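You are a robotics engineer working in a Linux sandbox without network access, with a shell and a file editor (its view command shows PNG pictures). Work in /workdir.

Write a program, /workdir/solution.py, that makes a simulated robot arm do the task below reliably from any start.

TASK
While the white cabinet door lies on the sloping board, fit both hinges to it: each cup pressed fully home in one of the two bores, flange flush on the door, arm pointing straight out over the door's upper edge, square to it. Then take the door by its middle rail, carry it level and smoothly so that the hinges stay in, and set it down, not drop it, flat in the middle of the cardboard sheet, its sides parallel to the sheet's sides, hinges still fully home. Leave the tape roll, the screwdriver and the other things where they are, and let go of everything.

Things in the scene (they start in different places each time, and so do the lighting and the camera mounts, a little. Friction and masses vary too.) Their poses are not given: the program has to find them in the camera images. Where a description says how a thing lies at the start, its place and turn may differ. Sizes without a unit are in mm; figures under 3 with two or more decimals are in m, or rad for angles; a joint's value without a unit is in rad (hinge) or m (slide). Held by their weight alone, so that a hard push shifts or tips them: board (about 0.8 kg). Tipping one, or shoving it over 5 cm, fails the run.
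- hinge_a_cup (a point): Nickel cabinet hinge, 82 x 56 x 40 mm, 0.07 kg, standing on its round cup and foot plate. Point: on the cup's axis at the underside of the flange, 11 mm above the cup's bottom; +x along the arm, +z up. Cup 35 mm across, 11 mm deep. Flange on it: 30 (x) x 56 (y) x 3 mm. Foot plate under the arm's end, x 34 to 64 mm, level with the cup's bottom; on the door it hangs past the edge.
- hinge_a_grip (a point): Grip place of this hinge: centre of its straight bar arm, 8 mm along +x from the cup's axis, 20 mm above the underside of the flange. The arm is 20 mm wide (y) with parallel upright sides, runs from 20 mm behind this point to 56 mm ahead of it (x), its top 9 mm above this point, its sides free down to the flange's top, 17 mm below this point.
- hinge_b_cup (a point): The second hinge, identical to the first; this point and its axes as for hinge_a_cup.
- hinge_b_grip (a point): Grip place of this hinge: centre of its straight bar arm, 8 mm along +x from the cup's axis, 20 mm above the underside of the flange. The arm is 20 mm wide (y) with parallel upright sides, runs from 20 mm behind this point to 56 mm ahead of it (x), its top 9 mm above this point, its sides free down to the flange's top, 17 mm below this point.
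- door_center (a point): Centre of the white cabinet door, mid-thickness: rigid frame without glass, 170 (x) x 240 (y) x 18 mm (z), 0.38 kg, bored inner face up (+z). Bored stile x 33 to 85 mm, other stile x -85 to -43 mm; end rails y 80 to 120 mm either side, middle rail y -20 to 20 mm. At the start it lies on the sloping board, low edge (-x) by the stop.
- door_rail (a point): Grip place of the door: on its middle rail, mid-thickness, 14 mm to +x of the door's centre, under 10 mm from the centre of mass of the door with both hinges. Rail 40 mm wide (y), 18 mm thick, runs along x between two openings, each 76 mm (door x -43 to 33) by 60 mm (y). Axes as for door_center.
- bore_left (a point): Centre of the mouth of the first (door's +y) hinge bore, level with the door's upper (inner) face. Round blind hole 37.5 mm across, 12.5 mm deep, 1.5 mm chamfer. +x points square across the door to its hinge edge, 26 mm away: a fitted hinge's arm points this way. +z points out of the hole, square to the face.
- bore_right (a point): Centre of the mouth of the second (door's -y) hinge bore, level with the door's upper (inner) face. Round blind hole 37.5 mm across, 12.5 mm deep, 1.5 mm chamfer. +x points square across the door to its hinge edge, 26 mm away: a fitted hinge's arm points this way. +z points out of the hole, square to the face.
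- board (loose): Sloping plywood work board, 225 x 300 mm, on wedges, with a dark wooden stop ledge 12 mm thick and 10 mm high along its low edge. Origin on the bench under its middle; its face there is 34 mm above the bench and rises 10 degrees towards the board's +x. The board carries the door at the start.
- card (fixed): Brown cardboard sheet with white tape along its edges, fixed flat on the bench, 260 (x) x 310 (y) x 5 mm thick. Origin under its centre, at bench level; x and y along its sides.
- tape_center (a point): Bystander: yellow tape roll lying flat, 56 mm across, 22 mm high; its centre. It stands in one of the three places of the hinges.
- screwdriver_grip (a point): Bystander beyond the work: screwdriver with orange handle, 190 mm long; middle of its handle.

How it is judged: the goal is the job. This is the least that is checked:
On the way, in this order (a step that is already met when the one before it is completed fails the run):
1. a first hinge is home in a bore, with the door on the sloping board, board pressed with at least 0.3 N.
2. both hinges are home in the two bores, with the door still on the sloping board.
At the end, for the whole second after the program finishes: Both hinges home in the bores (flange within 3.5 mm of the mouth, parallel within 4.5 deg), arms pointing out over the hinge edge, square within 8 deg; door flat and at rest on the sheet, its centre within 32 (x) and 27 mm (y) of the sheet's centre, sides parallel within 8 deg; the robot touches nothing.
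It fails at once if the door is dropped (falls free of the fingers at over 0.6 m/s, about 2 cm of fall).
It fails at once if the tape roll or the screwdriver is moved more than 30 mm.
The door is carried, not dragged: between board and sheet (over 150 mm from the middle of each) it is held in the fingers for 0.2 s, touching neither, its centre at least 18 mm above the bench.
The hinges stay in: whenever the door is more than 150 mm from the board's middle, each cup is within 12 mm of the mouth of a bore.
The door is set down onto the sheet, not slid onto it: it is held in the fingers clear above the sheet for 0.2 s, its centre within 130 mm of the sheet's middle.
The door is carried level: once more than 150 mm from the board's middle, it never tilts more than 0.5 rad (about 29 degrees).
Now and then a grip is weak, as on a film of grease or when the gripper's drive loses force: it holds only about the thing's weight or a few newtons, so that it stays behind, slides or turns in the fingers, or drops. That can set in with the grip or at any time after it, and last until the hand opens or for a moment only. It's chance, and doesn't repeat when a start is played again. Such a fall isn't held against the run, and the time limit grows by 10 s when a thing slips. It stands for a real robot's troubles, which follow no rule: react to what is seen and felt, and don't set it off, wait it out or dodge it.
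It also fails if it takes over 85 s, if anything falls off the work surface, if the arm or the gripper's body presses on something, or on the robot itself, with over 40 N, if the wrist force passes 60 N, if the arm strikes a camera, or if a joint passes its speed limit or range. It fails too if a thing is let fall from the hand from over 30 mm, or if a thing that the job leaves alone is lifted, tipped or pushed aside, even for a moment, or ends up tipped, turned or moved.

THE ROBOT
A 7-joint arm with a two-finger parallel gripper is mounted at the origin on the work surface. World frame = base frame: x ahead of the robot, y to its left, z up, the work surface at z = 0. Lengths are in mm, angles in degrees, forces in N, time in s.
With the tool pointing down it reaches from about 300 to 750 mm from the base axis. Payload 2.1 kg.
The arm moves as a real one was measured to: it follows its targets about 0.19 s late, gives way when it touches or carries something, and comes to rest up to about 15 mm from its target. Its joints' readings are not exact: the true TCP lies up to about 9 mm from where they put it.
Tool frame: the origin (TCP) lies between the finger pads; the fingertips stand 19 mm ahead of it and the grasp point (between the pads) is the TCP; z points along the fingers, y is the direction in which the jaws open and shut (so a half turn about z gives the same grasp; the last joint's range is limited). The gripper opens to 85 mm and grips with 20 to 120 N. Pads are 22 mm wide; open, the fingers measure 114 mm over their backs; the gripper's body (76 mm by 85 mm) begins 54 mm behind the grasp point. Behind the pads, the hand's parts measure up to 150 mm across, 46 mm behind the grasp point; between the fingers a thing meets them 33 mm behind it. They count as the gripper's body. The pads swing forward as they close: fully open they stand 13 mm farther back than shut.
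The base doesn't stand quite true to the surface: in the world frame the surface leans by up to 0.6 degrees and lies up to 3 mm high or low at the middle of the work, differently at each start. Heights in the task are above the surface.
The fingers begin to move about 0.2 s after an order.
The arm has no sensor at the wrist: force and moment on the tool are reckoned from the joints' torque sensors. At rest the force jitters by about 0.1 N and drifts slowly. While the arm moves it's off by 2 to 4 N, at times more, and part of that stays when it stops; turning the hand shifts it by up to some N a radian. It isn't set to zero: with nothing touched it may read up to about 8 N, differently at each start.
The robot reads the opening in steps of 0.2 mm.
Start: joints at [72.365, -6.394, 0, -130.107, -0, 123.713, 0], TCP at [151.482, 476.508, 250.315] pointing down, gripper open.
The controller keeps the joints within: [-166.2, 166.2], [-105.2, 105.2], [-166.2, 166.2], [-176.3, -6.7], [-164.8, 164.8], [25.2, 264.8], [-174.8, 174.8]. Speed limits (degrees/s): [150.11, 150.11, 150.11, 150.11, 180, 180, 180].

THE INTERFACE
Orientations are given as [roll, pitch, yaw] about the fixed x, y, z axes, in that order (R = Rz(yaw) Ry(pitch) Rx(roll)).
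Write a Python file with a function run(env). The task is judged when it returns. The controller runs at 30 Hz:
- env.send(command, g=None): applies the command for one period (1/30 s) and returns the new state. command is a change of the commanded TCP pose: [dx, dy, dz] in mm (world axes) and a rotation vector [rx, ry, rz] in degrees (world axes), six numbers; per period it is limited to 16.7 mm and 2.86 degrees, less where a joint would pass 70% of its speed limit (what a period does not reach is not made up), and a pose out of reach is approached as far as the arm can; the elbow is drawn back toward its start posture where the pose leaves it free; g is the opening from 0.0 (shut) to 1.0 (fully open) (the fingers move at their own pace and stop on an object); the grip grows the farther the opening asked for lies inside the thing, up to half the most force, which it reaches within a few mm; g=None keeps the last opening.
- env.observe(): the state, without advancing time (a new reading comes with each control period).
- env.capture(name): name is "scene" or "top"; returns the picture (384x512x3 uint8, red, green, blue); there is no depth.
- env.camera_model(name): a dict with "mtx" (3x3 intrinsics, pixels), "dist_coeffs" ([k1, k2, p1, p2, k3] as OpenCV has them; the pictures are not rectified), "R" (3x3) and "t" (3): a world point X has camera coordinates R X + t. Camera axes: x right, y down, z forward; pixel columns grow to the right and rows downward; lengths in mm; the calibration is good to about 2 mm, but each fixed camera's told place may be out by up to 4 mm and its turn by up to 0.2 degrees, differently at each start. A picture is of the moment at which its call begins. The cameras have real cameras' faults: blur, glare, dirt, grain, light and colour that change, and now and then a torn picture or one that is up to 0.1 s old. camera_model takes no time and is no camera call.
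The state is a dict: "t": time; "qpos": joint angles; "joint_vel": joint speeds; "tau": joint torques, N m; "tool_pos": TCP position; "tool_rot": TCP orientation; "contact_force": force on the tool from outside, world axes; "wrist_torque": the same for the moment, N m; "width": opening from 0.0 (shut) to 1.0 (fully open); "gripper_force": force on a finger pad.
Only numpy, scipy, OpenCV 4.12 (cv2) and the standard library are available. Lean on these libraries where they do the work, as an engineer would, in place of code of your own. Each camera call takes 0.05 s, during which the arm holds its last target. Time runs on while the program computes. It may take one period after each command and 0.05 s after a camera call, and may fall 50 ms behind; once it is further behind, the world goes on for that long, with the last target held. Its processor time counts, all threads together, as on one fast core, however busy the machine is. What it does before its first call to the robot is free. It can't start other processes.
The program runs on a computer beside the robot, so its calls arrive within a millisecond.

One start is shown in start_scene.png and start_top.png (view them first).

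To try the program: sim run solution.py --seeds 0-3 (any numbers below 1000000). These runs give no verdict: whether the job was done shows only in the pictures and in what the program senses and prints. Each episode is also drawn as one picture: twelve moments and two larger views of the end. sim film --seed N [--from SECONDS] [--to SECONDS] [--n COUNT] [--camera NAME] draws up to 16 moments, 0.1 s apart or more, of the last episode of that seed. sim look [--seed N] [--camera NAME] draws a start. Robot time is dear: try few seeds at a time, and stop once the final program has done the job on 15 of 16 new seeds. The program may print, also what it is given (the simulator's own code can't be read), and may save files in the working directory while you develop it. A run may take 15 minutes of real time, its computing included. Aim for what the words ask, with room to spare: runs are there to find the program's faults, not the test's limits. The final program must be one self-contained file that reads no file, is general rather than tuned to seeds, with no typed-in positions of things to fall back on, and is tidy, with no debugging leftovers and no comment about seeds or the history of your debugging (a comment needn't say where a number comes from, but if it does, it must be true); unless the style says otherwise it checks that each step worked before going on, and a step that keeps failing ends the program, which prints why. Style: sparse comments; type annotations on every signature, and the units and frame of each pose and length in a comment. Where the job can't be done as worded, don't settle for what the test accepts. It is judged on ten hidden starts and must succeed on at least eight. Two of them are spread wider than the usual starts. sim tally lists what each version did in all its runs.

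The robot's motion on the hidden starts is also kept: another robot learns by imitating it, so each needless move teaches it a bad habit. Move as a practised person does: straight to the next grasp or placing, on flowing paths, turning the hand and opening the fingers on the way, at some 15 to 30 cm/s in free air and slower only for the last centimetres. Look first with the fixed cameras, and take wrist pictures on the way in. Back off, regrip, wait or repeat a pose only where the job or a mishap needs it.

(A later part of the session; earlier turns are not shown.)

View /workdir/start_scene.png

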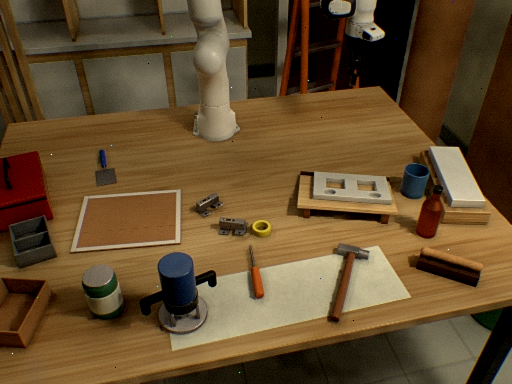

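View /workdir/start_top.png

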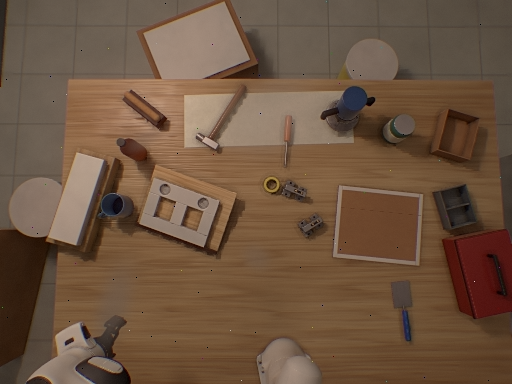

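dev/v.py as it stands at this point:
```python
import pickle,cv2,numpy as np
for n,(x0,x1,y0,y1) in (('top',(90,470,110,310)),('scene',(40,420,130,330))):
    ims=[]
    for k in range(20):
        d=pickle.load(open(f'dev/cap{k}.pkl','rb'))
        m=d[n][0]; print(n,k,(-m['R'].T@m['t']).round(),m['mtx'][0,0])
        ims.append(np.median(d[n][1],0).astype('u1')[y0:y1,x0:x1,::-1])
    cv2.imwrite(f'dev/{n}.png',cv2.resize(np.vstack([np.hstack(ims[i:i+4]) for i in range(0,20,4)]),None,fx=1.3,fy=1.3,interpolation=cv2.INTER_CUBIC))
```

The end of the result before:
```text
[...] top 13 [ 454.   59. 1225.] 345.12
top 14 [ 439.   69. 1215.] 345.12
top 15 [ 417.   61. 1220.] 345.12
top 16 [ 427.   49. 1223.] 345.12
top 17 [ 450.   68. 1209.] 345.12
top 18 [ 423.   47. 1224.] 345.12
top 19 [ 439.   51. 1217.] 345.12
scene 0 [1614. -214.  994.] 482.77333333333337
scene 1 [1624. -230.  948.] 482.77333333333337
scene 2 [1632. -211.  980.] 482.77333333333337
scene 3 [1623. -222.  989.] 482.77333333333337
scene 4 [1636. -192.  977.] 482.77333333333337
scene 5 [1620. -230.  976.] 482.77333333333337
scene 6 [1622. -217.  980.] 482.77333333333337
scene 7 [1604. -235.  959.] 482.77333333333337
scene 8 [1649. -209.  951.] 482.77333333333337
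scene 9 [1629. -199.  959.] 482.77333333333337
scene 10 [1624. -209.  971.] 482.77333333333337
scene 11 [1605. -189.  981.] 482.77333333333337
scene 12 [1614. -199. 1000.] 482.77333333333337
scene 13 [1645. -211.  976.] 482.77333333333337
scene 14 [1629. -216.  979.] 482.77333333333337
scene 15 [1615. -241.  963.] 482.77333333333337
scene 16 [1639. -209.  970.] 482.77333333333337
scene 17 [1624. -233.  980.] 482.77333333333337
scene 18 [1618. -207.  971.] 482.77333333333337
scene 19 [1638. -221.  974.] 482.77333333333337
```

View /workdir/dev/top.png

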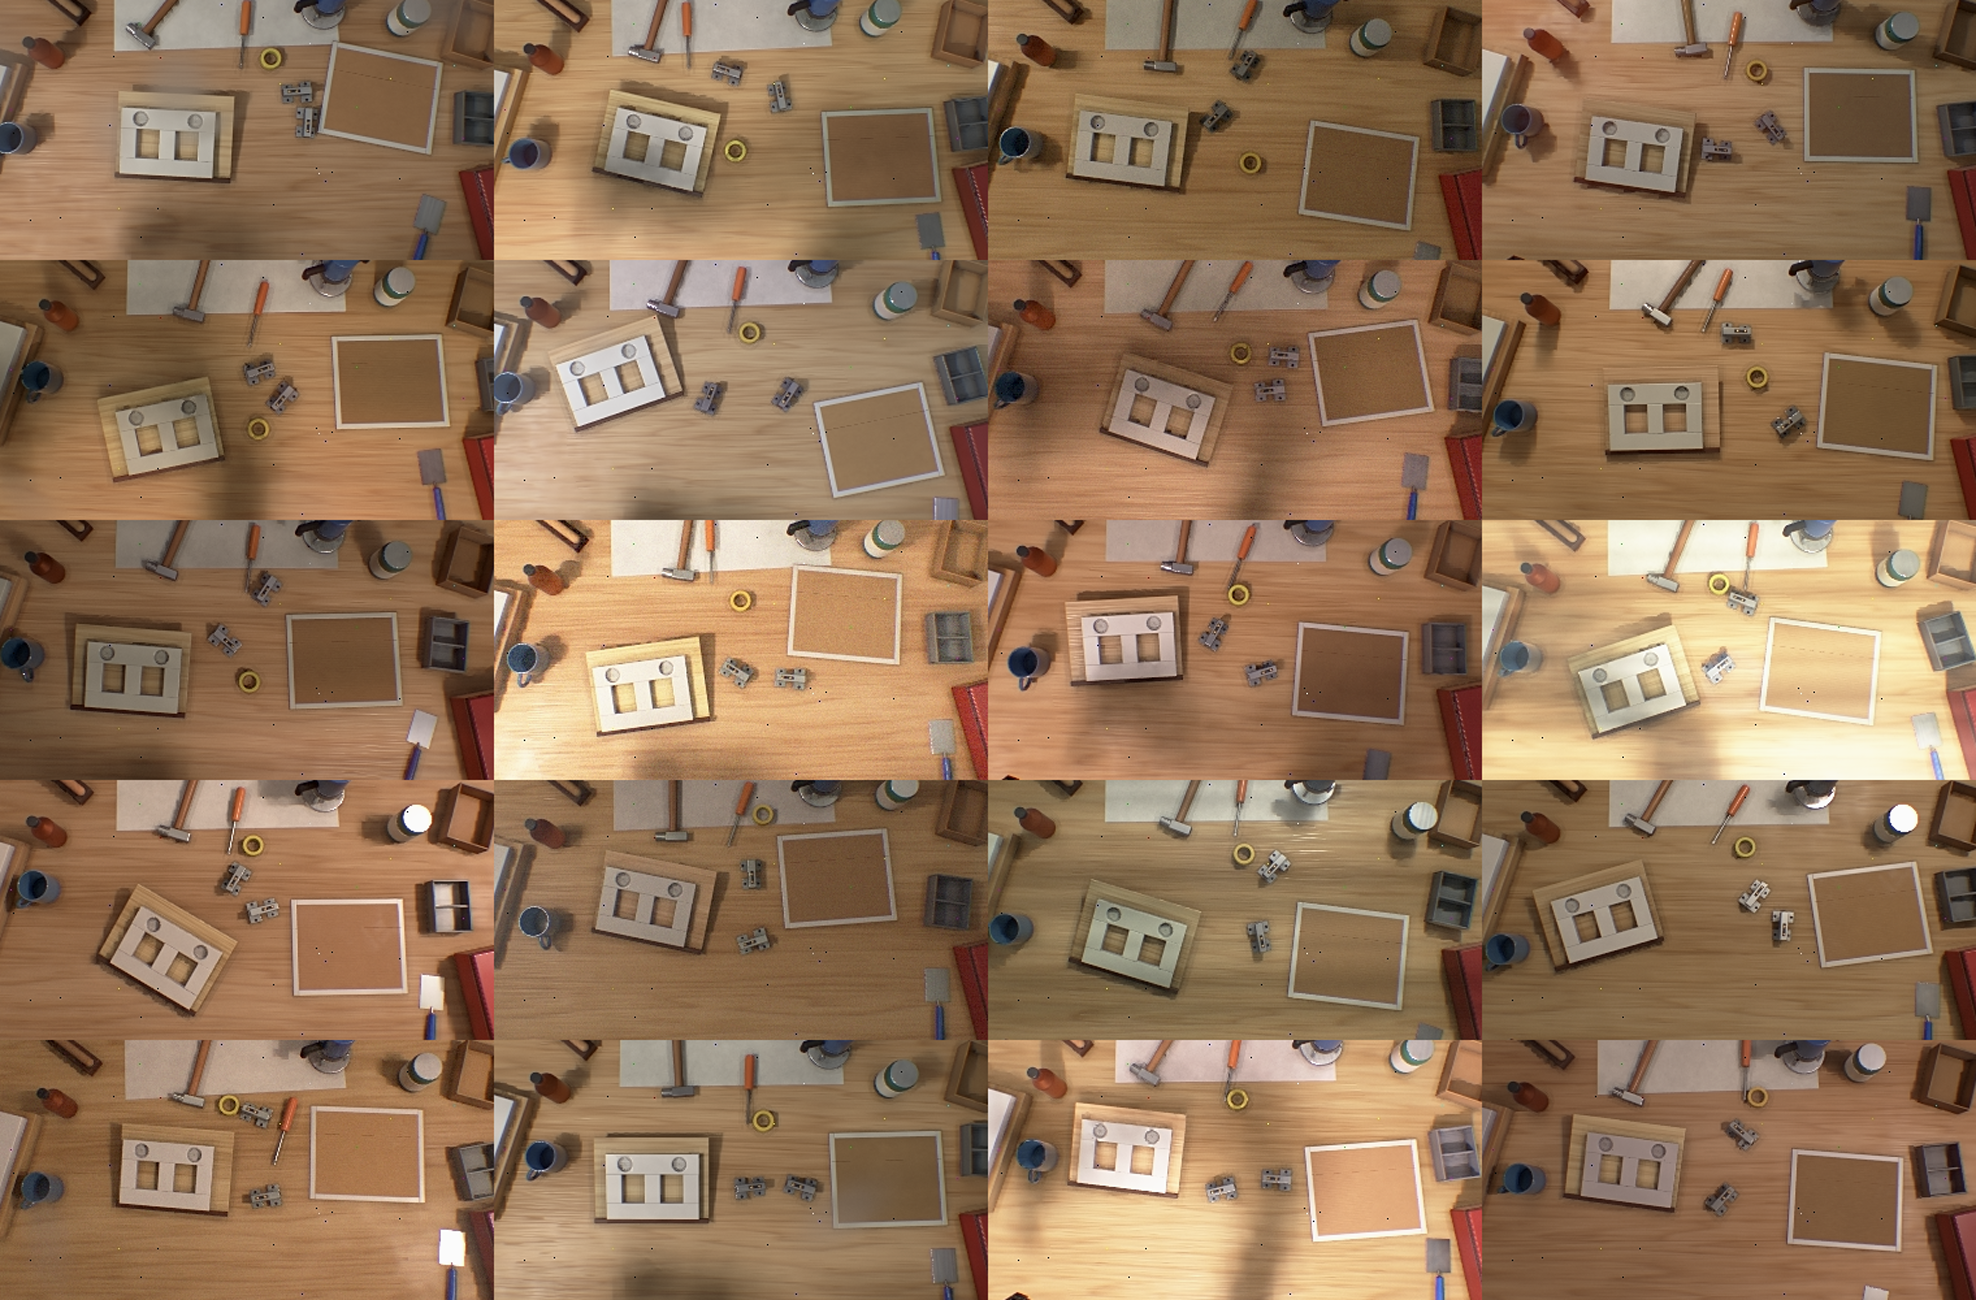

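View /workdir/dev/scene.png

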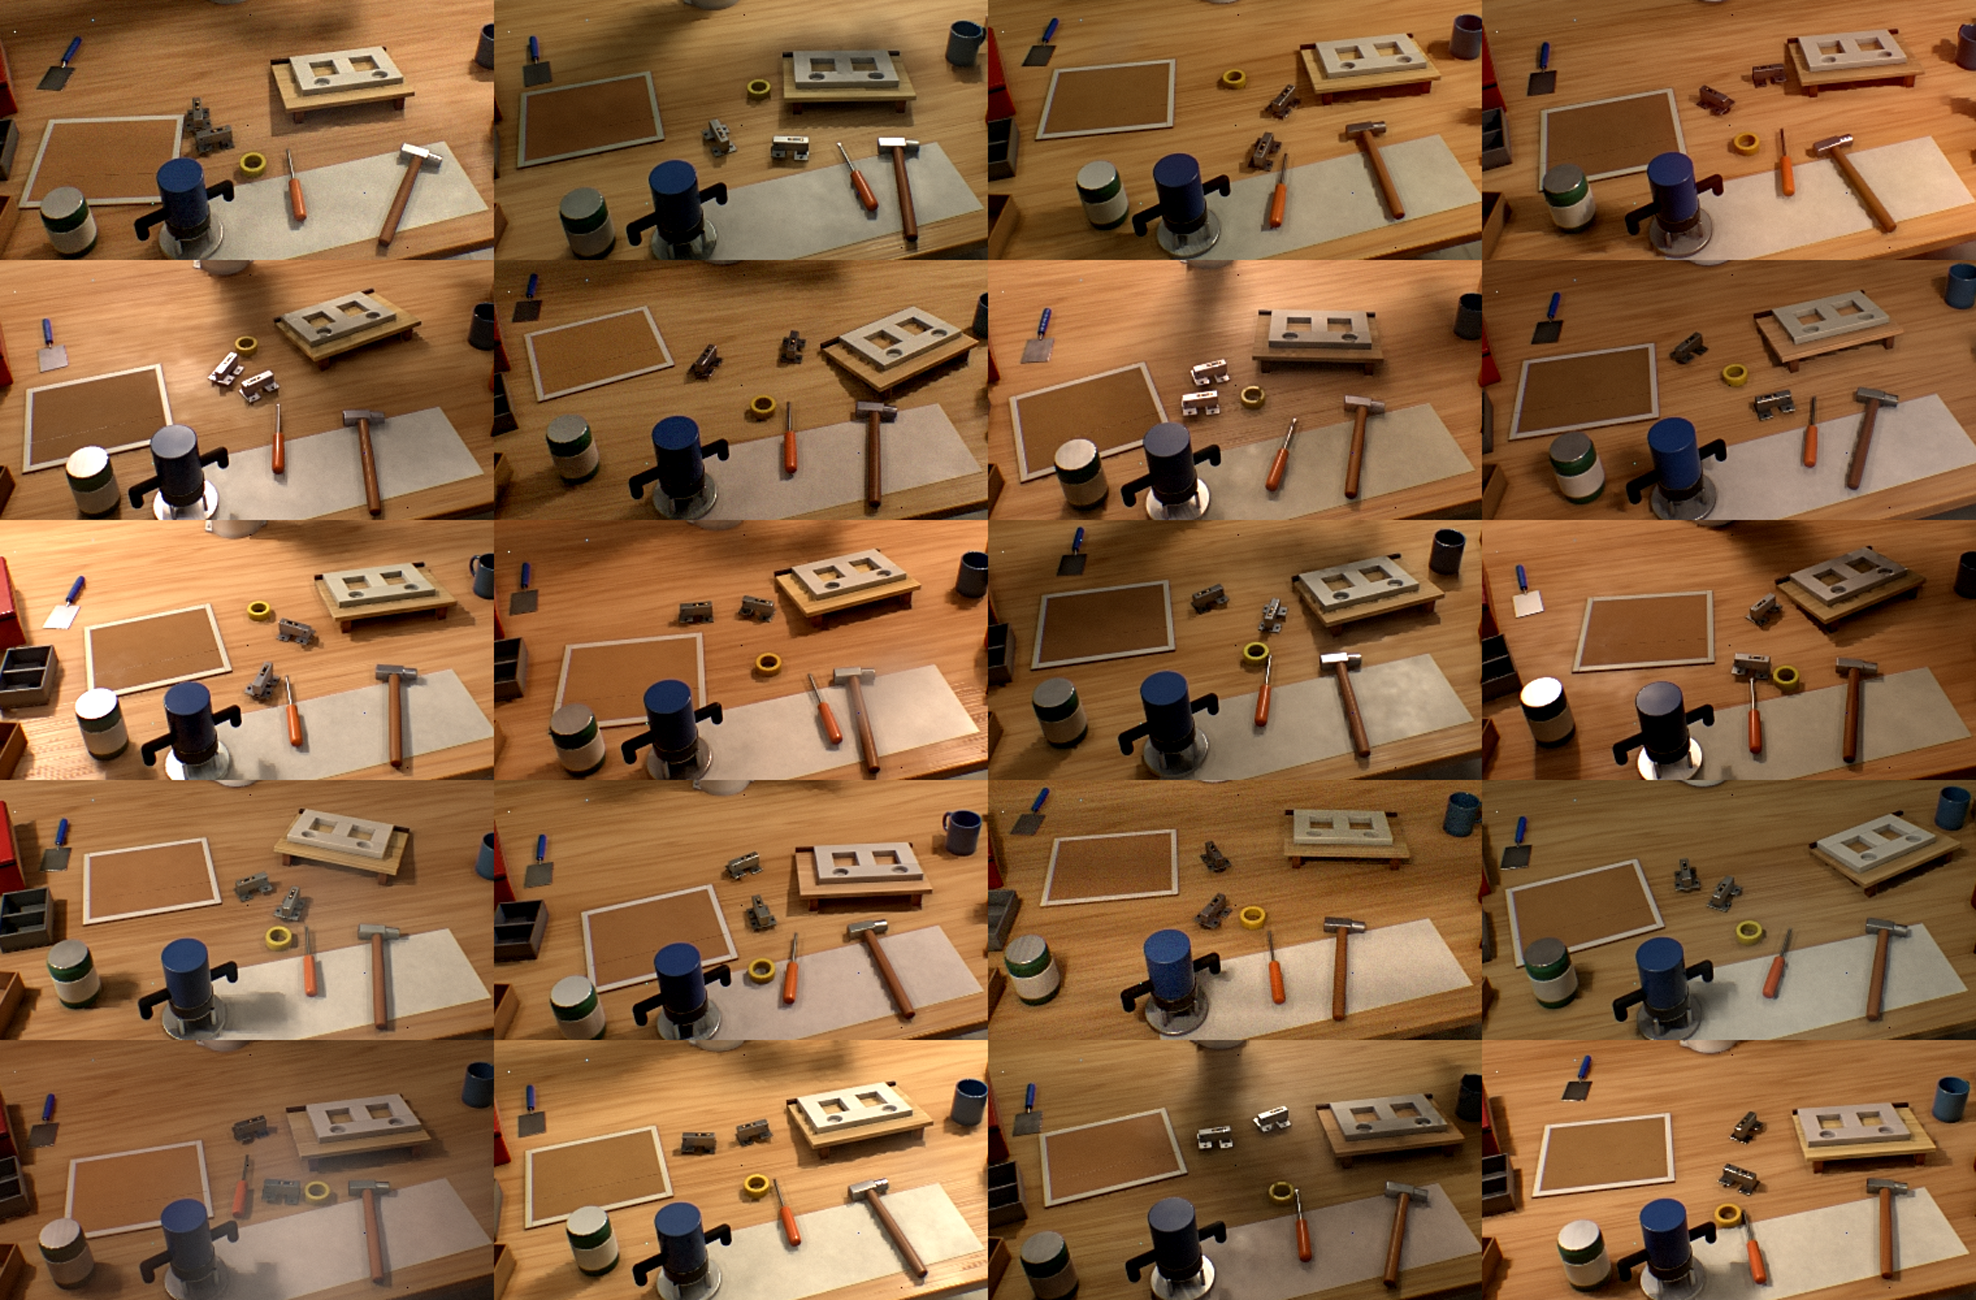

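```bash
cd /workdir; cat > dev/v.py <<'E'
import pickle,cv2,numpy as np
P={0:[(297,92),(308,122)],1:[(727,71),(780,96)],2:[(1245,66),(1216,116)],3:[(1717,150),(1771,127)],4:[(259,371),(282,396)],5:[(711,398),(789,394)],6:[(1284,356),(1269,390)],7:[(1737,333),(1787,422)],8:[(264,588),(224,639)],9:[(737,672),(792,678)],10:[(1215,633),(1262,672)],11:[(1742,600),(1718,666)],12:[(236,878),(261,911)],13:[(752,874),(753,941)],14:[(1274,864),(1258,936)],15:[(1755,894),(1783,926)],16:[(256,1114),(265,1197)],17:[(749,1188),(800,1188)],18:[(1221,1189),(1276,1179)],19:[(1741,1134),(1720,1198)]}
T=[];S=[];W={}
for k,ps in P.items():
    d=pickle.load(open(f'dev/cap{k}.pkl','rb'))
    for u,v in ps:
        u=(u/1.3)%380+90; v=(v/1.3)%200+110
        m=d['top'][0]; C=-m['R'].T@m['t']
        r=m['R'].T@np.r_[cv2.undistortPoints(np.array([[[u,v]]]),m['mtx'],m['dist_coeffs']).ravel(),1]
        X=C+r*(20-C[2])/r[2]; W.setdefault(k,[]).append(X); print(k,X.round())
        for n,L in (('top',T),('scene',S)):
            m=d[n][0]; p=cv2.projectPoints(X[None],cv2.Rodrigues(m['R'])[0],m['t'],m['mtx'],m['dist_coeffs'])[0].ravel().round().astype(int)
            im=np.mean(d[n][1],0)[p[1]-20:p[1]+20,p[0]-20:p[0]+20,::-1]
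            im=im*200/np.percentile(im,90)
            L.append(cv2.resize(im,None,fx=6,fy=6,interpolation=cv2.INTER_LANCZOS4).clip(0,255))
pickle.dump(W,open('dev/hand.pkl','wb'))
for n,L in (('top',T),('scene',S)): cv2.imwrite(f'dev/{n}.png',np.vstack([np.hstack(L[i:i+8]) for i in range(0,40,8)]))
E
python dev/v.py | tr '\n' ' '
```

View /workdir/dev/top.png

View /workdir/dev/scene.png

```text
0 [ 624. -139.   20.] 0 [ 544. -166.   20.] 1 [683.  42.  20.] 1 [ 611. -100.   20.] 2 [702. -33.  20.] 2 [563.  45.  20.] 3 [449.  51.  20.] 3 [514. -92.  20.] 4 [579. -20.  20.] 4 [511. -82.  20.] 5 [492.  78.  20.] 5 [ 500. -129.   20.] 6 [ 621. -139.   20.] 6 [529. -99.  20.] 7 [676.  -1.  20.] 7 [ 441. -136.   20.] 8 [691. -57.  20.] 8 [550.  49.  20.] 9 [469.  15.  20.] 9 [ 449. -132.   20.] 10 [545.  43.  20.] 10 [443. -86.  20.] 11 [656. -21.  20.] 11 [476.  46.  20.] 12 [608.  26.  20.] 12 [519. -41.  20.] 13 [613. -25.  20.] 13 [433. -25.  20.] 14 [ 627. -108.   20.] 14 [433. -67.  20.] 15 [553. -51.  20.] 15 [ 468. -126.   20.] 16 [684. -14.  20.] 16 [457. -31.  20.] 17 [463.   1.  20.] 17 [ 466. -134.   20.] 18 [449.  52.  20.] 18 [479. -95.  20.] 19 [628. -39.  20.] 19 [456.  18.  20.] 
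[ WARN:0@0.642] global loadsave.cpp:1063 imwrite_ Unsupported depth image for selected encoder is fallbacked to CV_8U.
```

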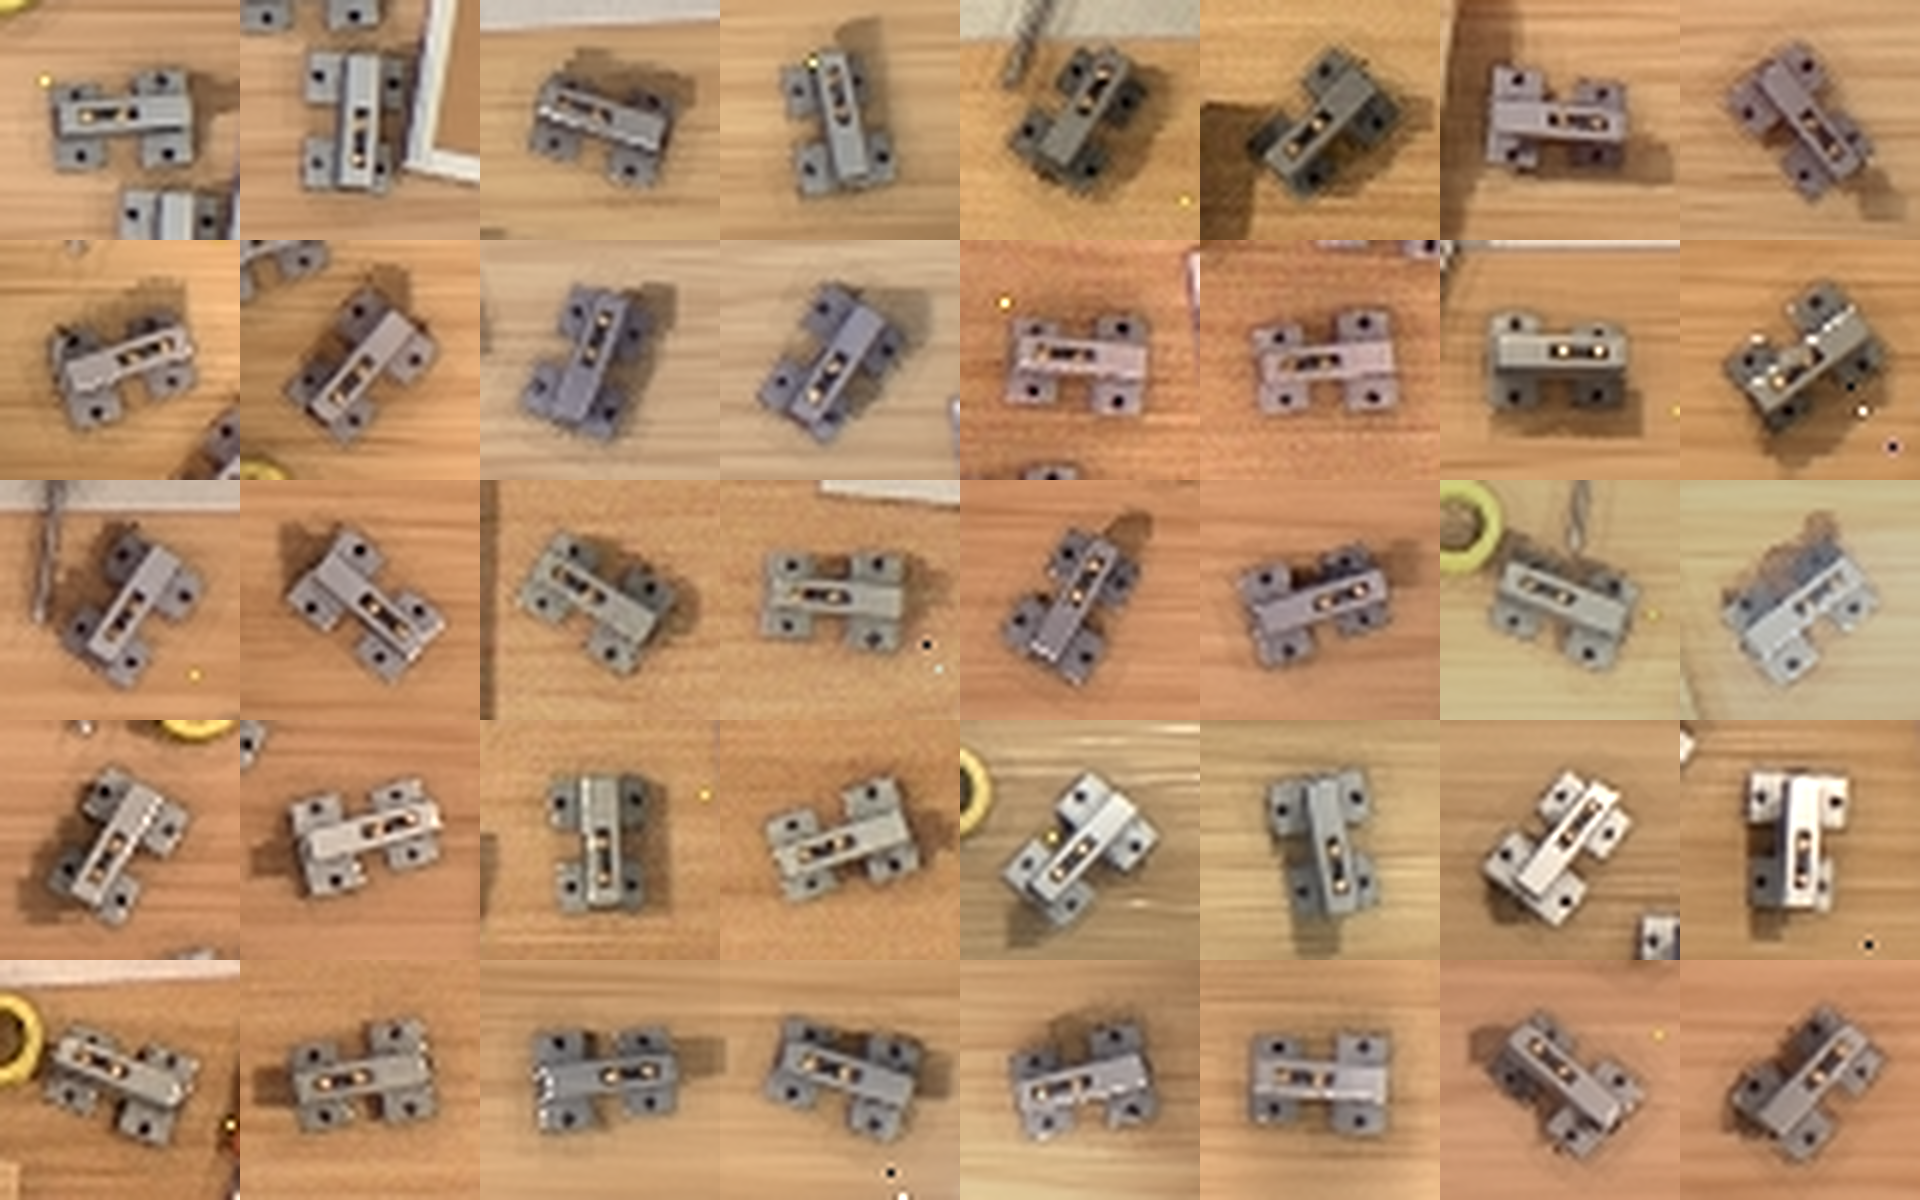

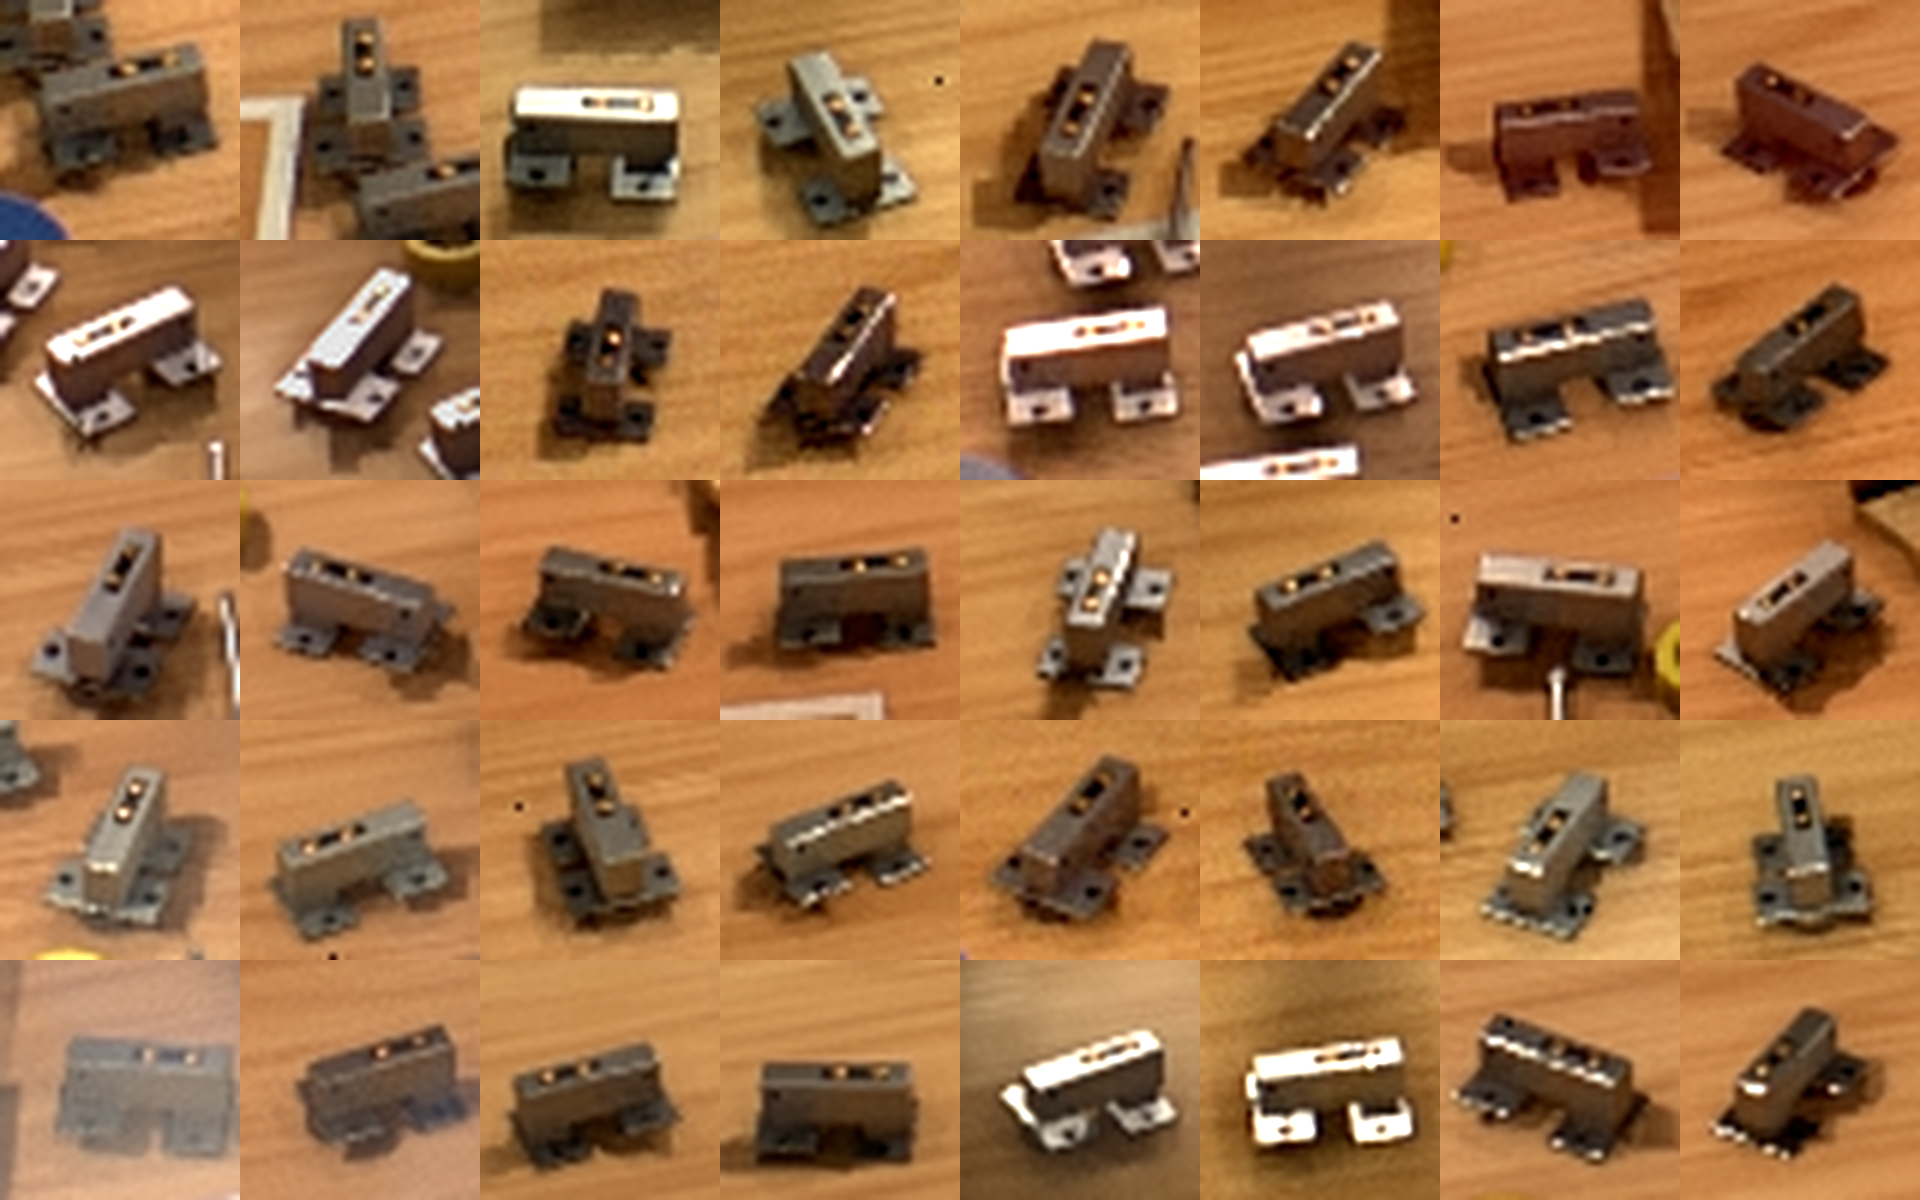

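```bash
cd /workdir; cat > dev/v.py <<'E'
import pickle,cv2,numpy as np
L=[]
for k in (2,5,9,11,13,14,18,6):
    d=pickle.load(open(f'dev/cap{k}.pkl','rb'))
    im=np.mean(d['top'][1],0)[110:310,90:470].astype('f4')
    f=np.log((im[...,2]+8)/(im[...,0]+8))
    f2=np.log((im[...,2]+8)/(im[...,:2].mean(-1)+8))
    n=lambda f: cv2.cvtColor(((f-np.percentile(f,1))/(np.percentile(f,99.5)-np.percentile(f,1))*255).clip(0,255).astype('u1'),cv2.COLOR_GRAY2BGR)
    L.append(np.hstack([im[...,::-1].astype('u1'),n(f),n(f2),n(im[...,2])]))
cv2.imwrite('dev/a.png',np.vstack(L))
E
python dev/v.py
```

View /workdir/dev/a.png

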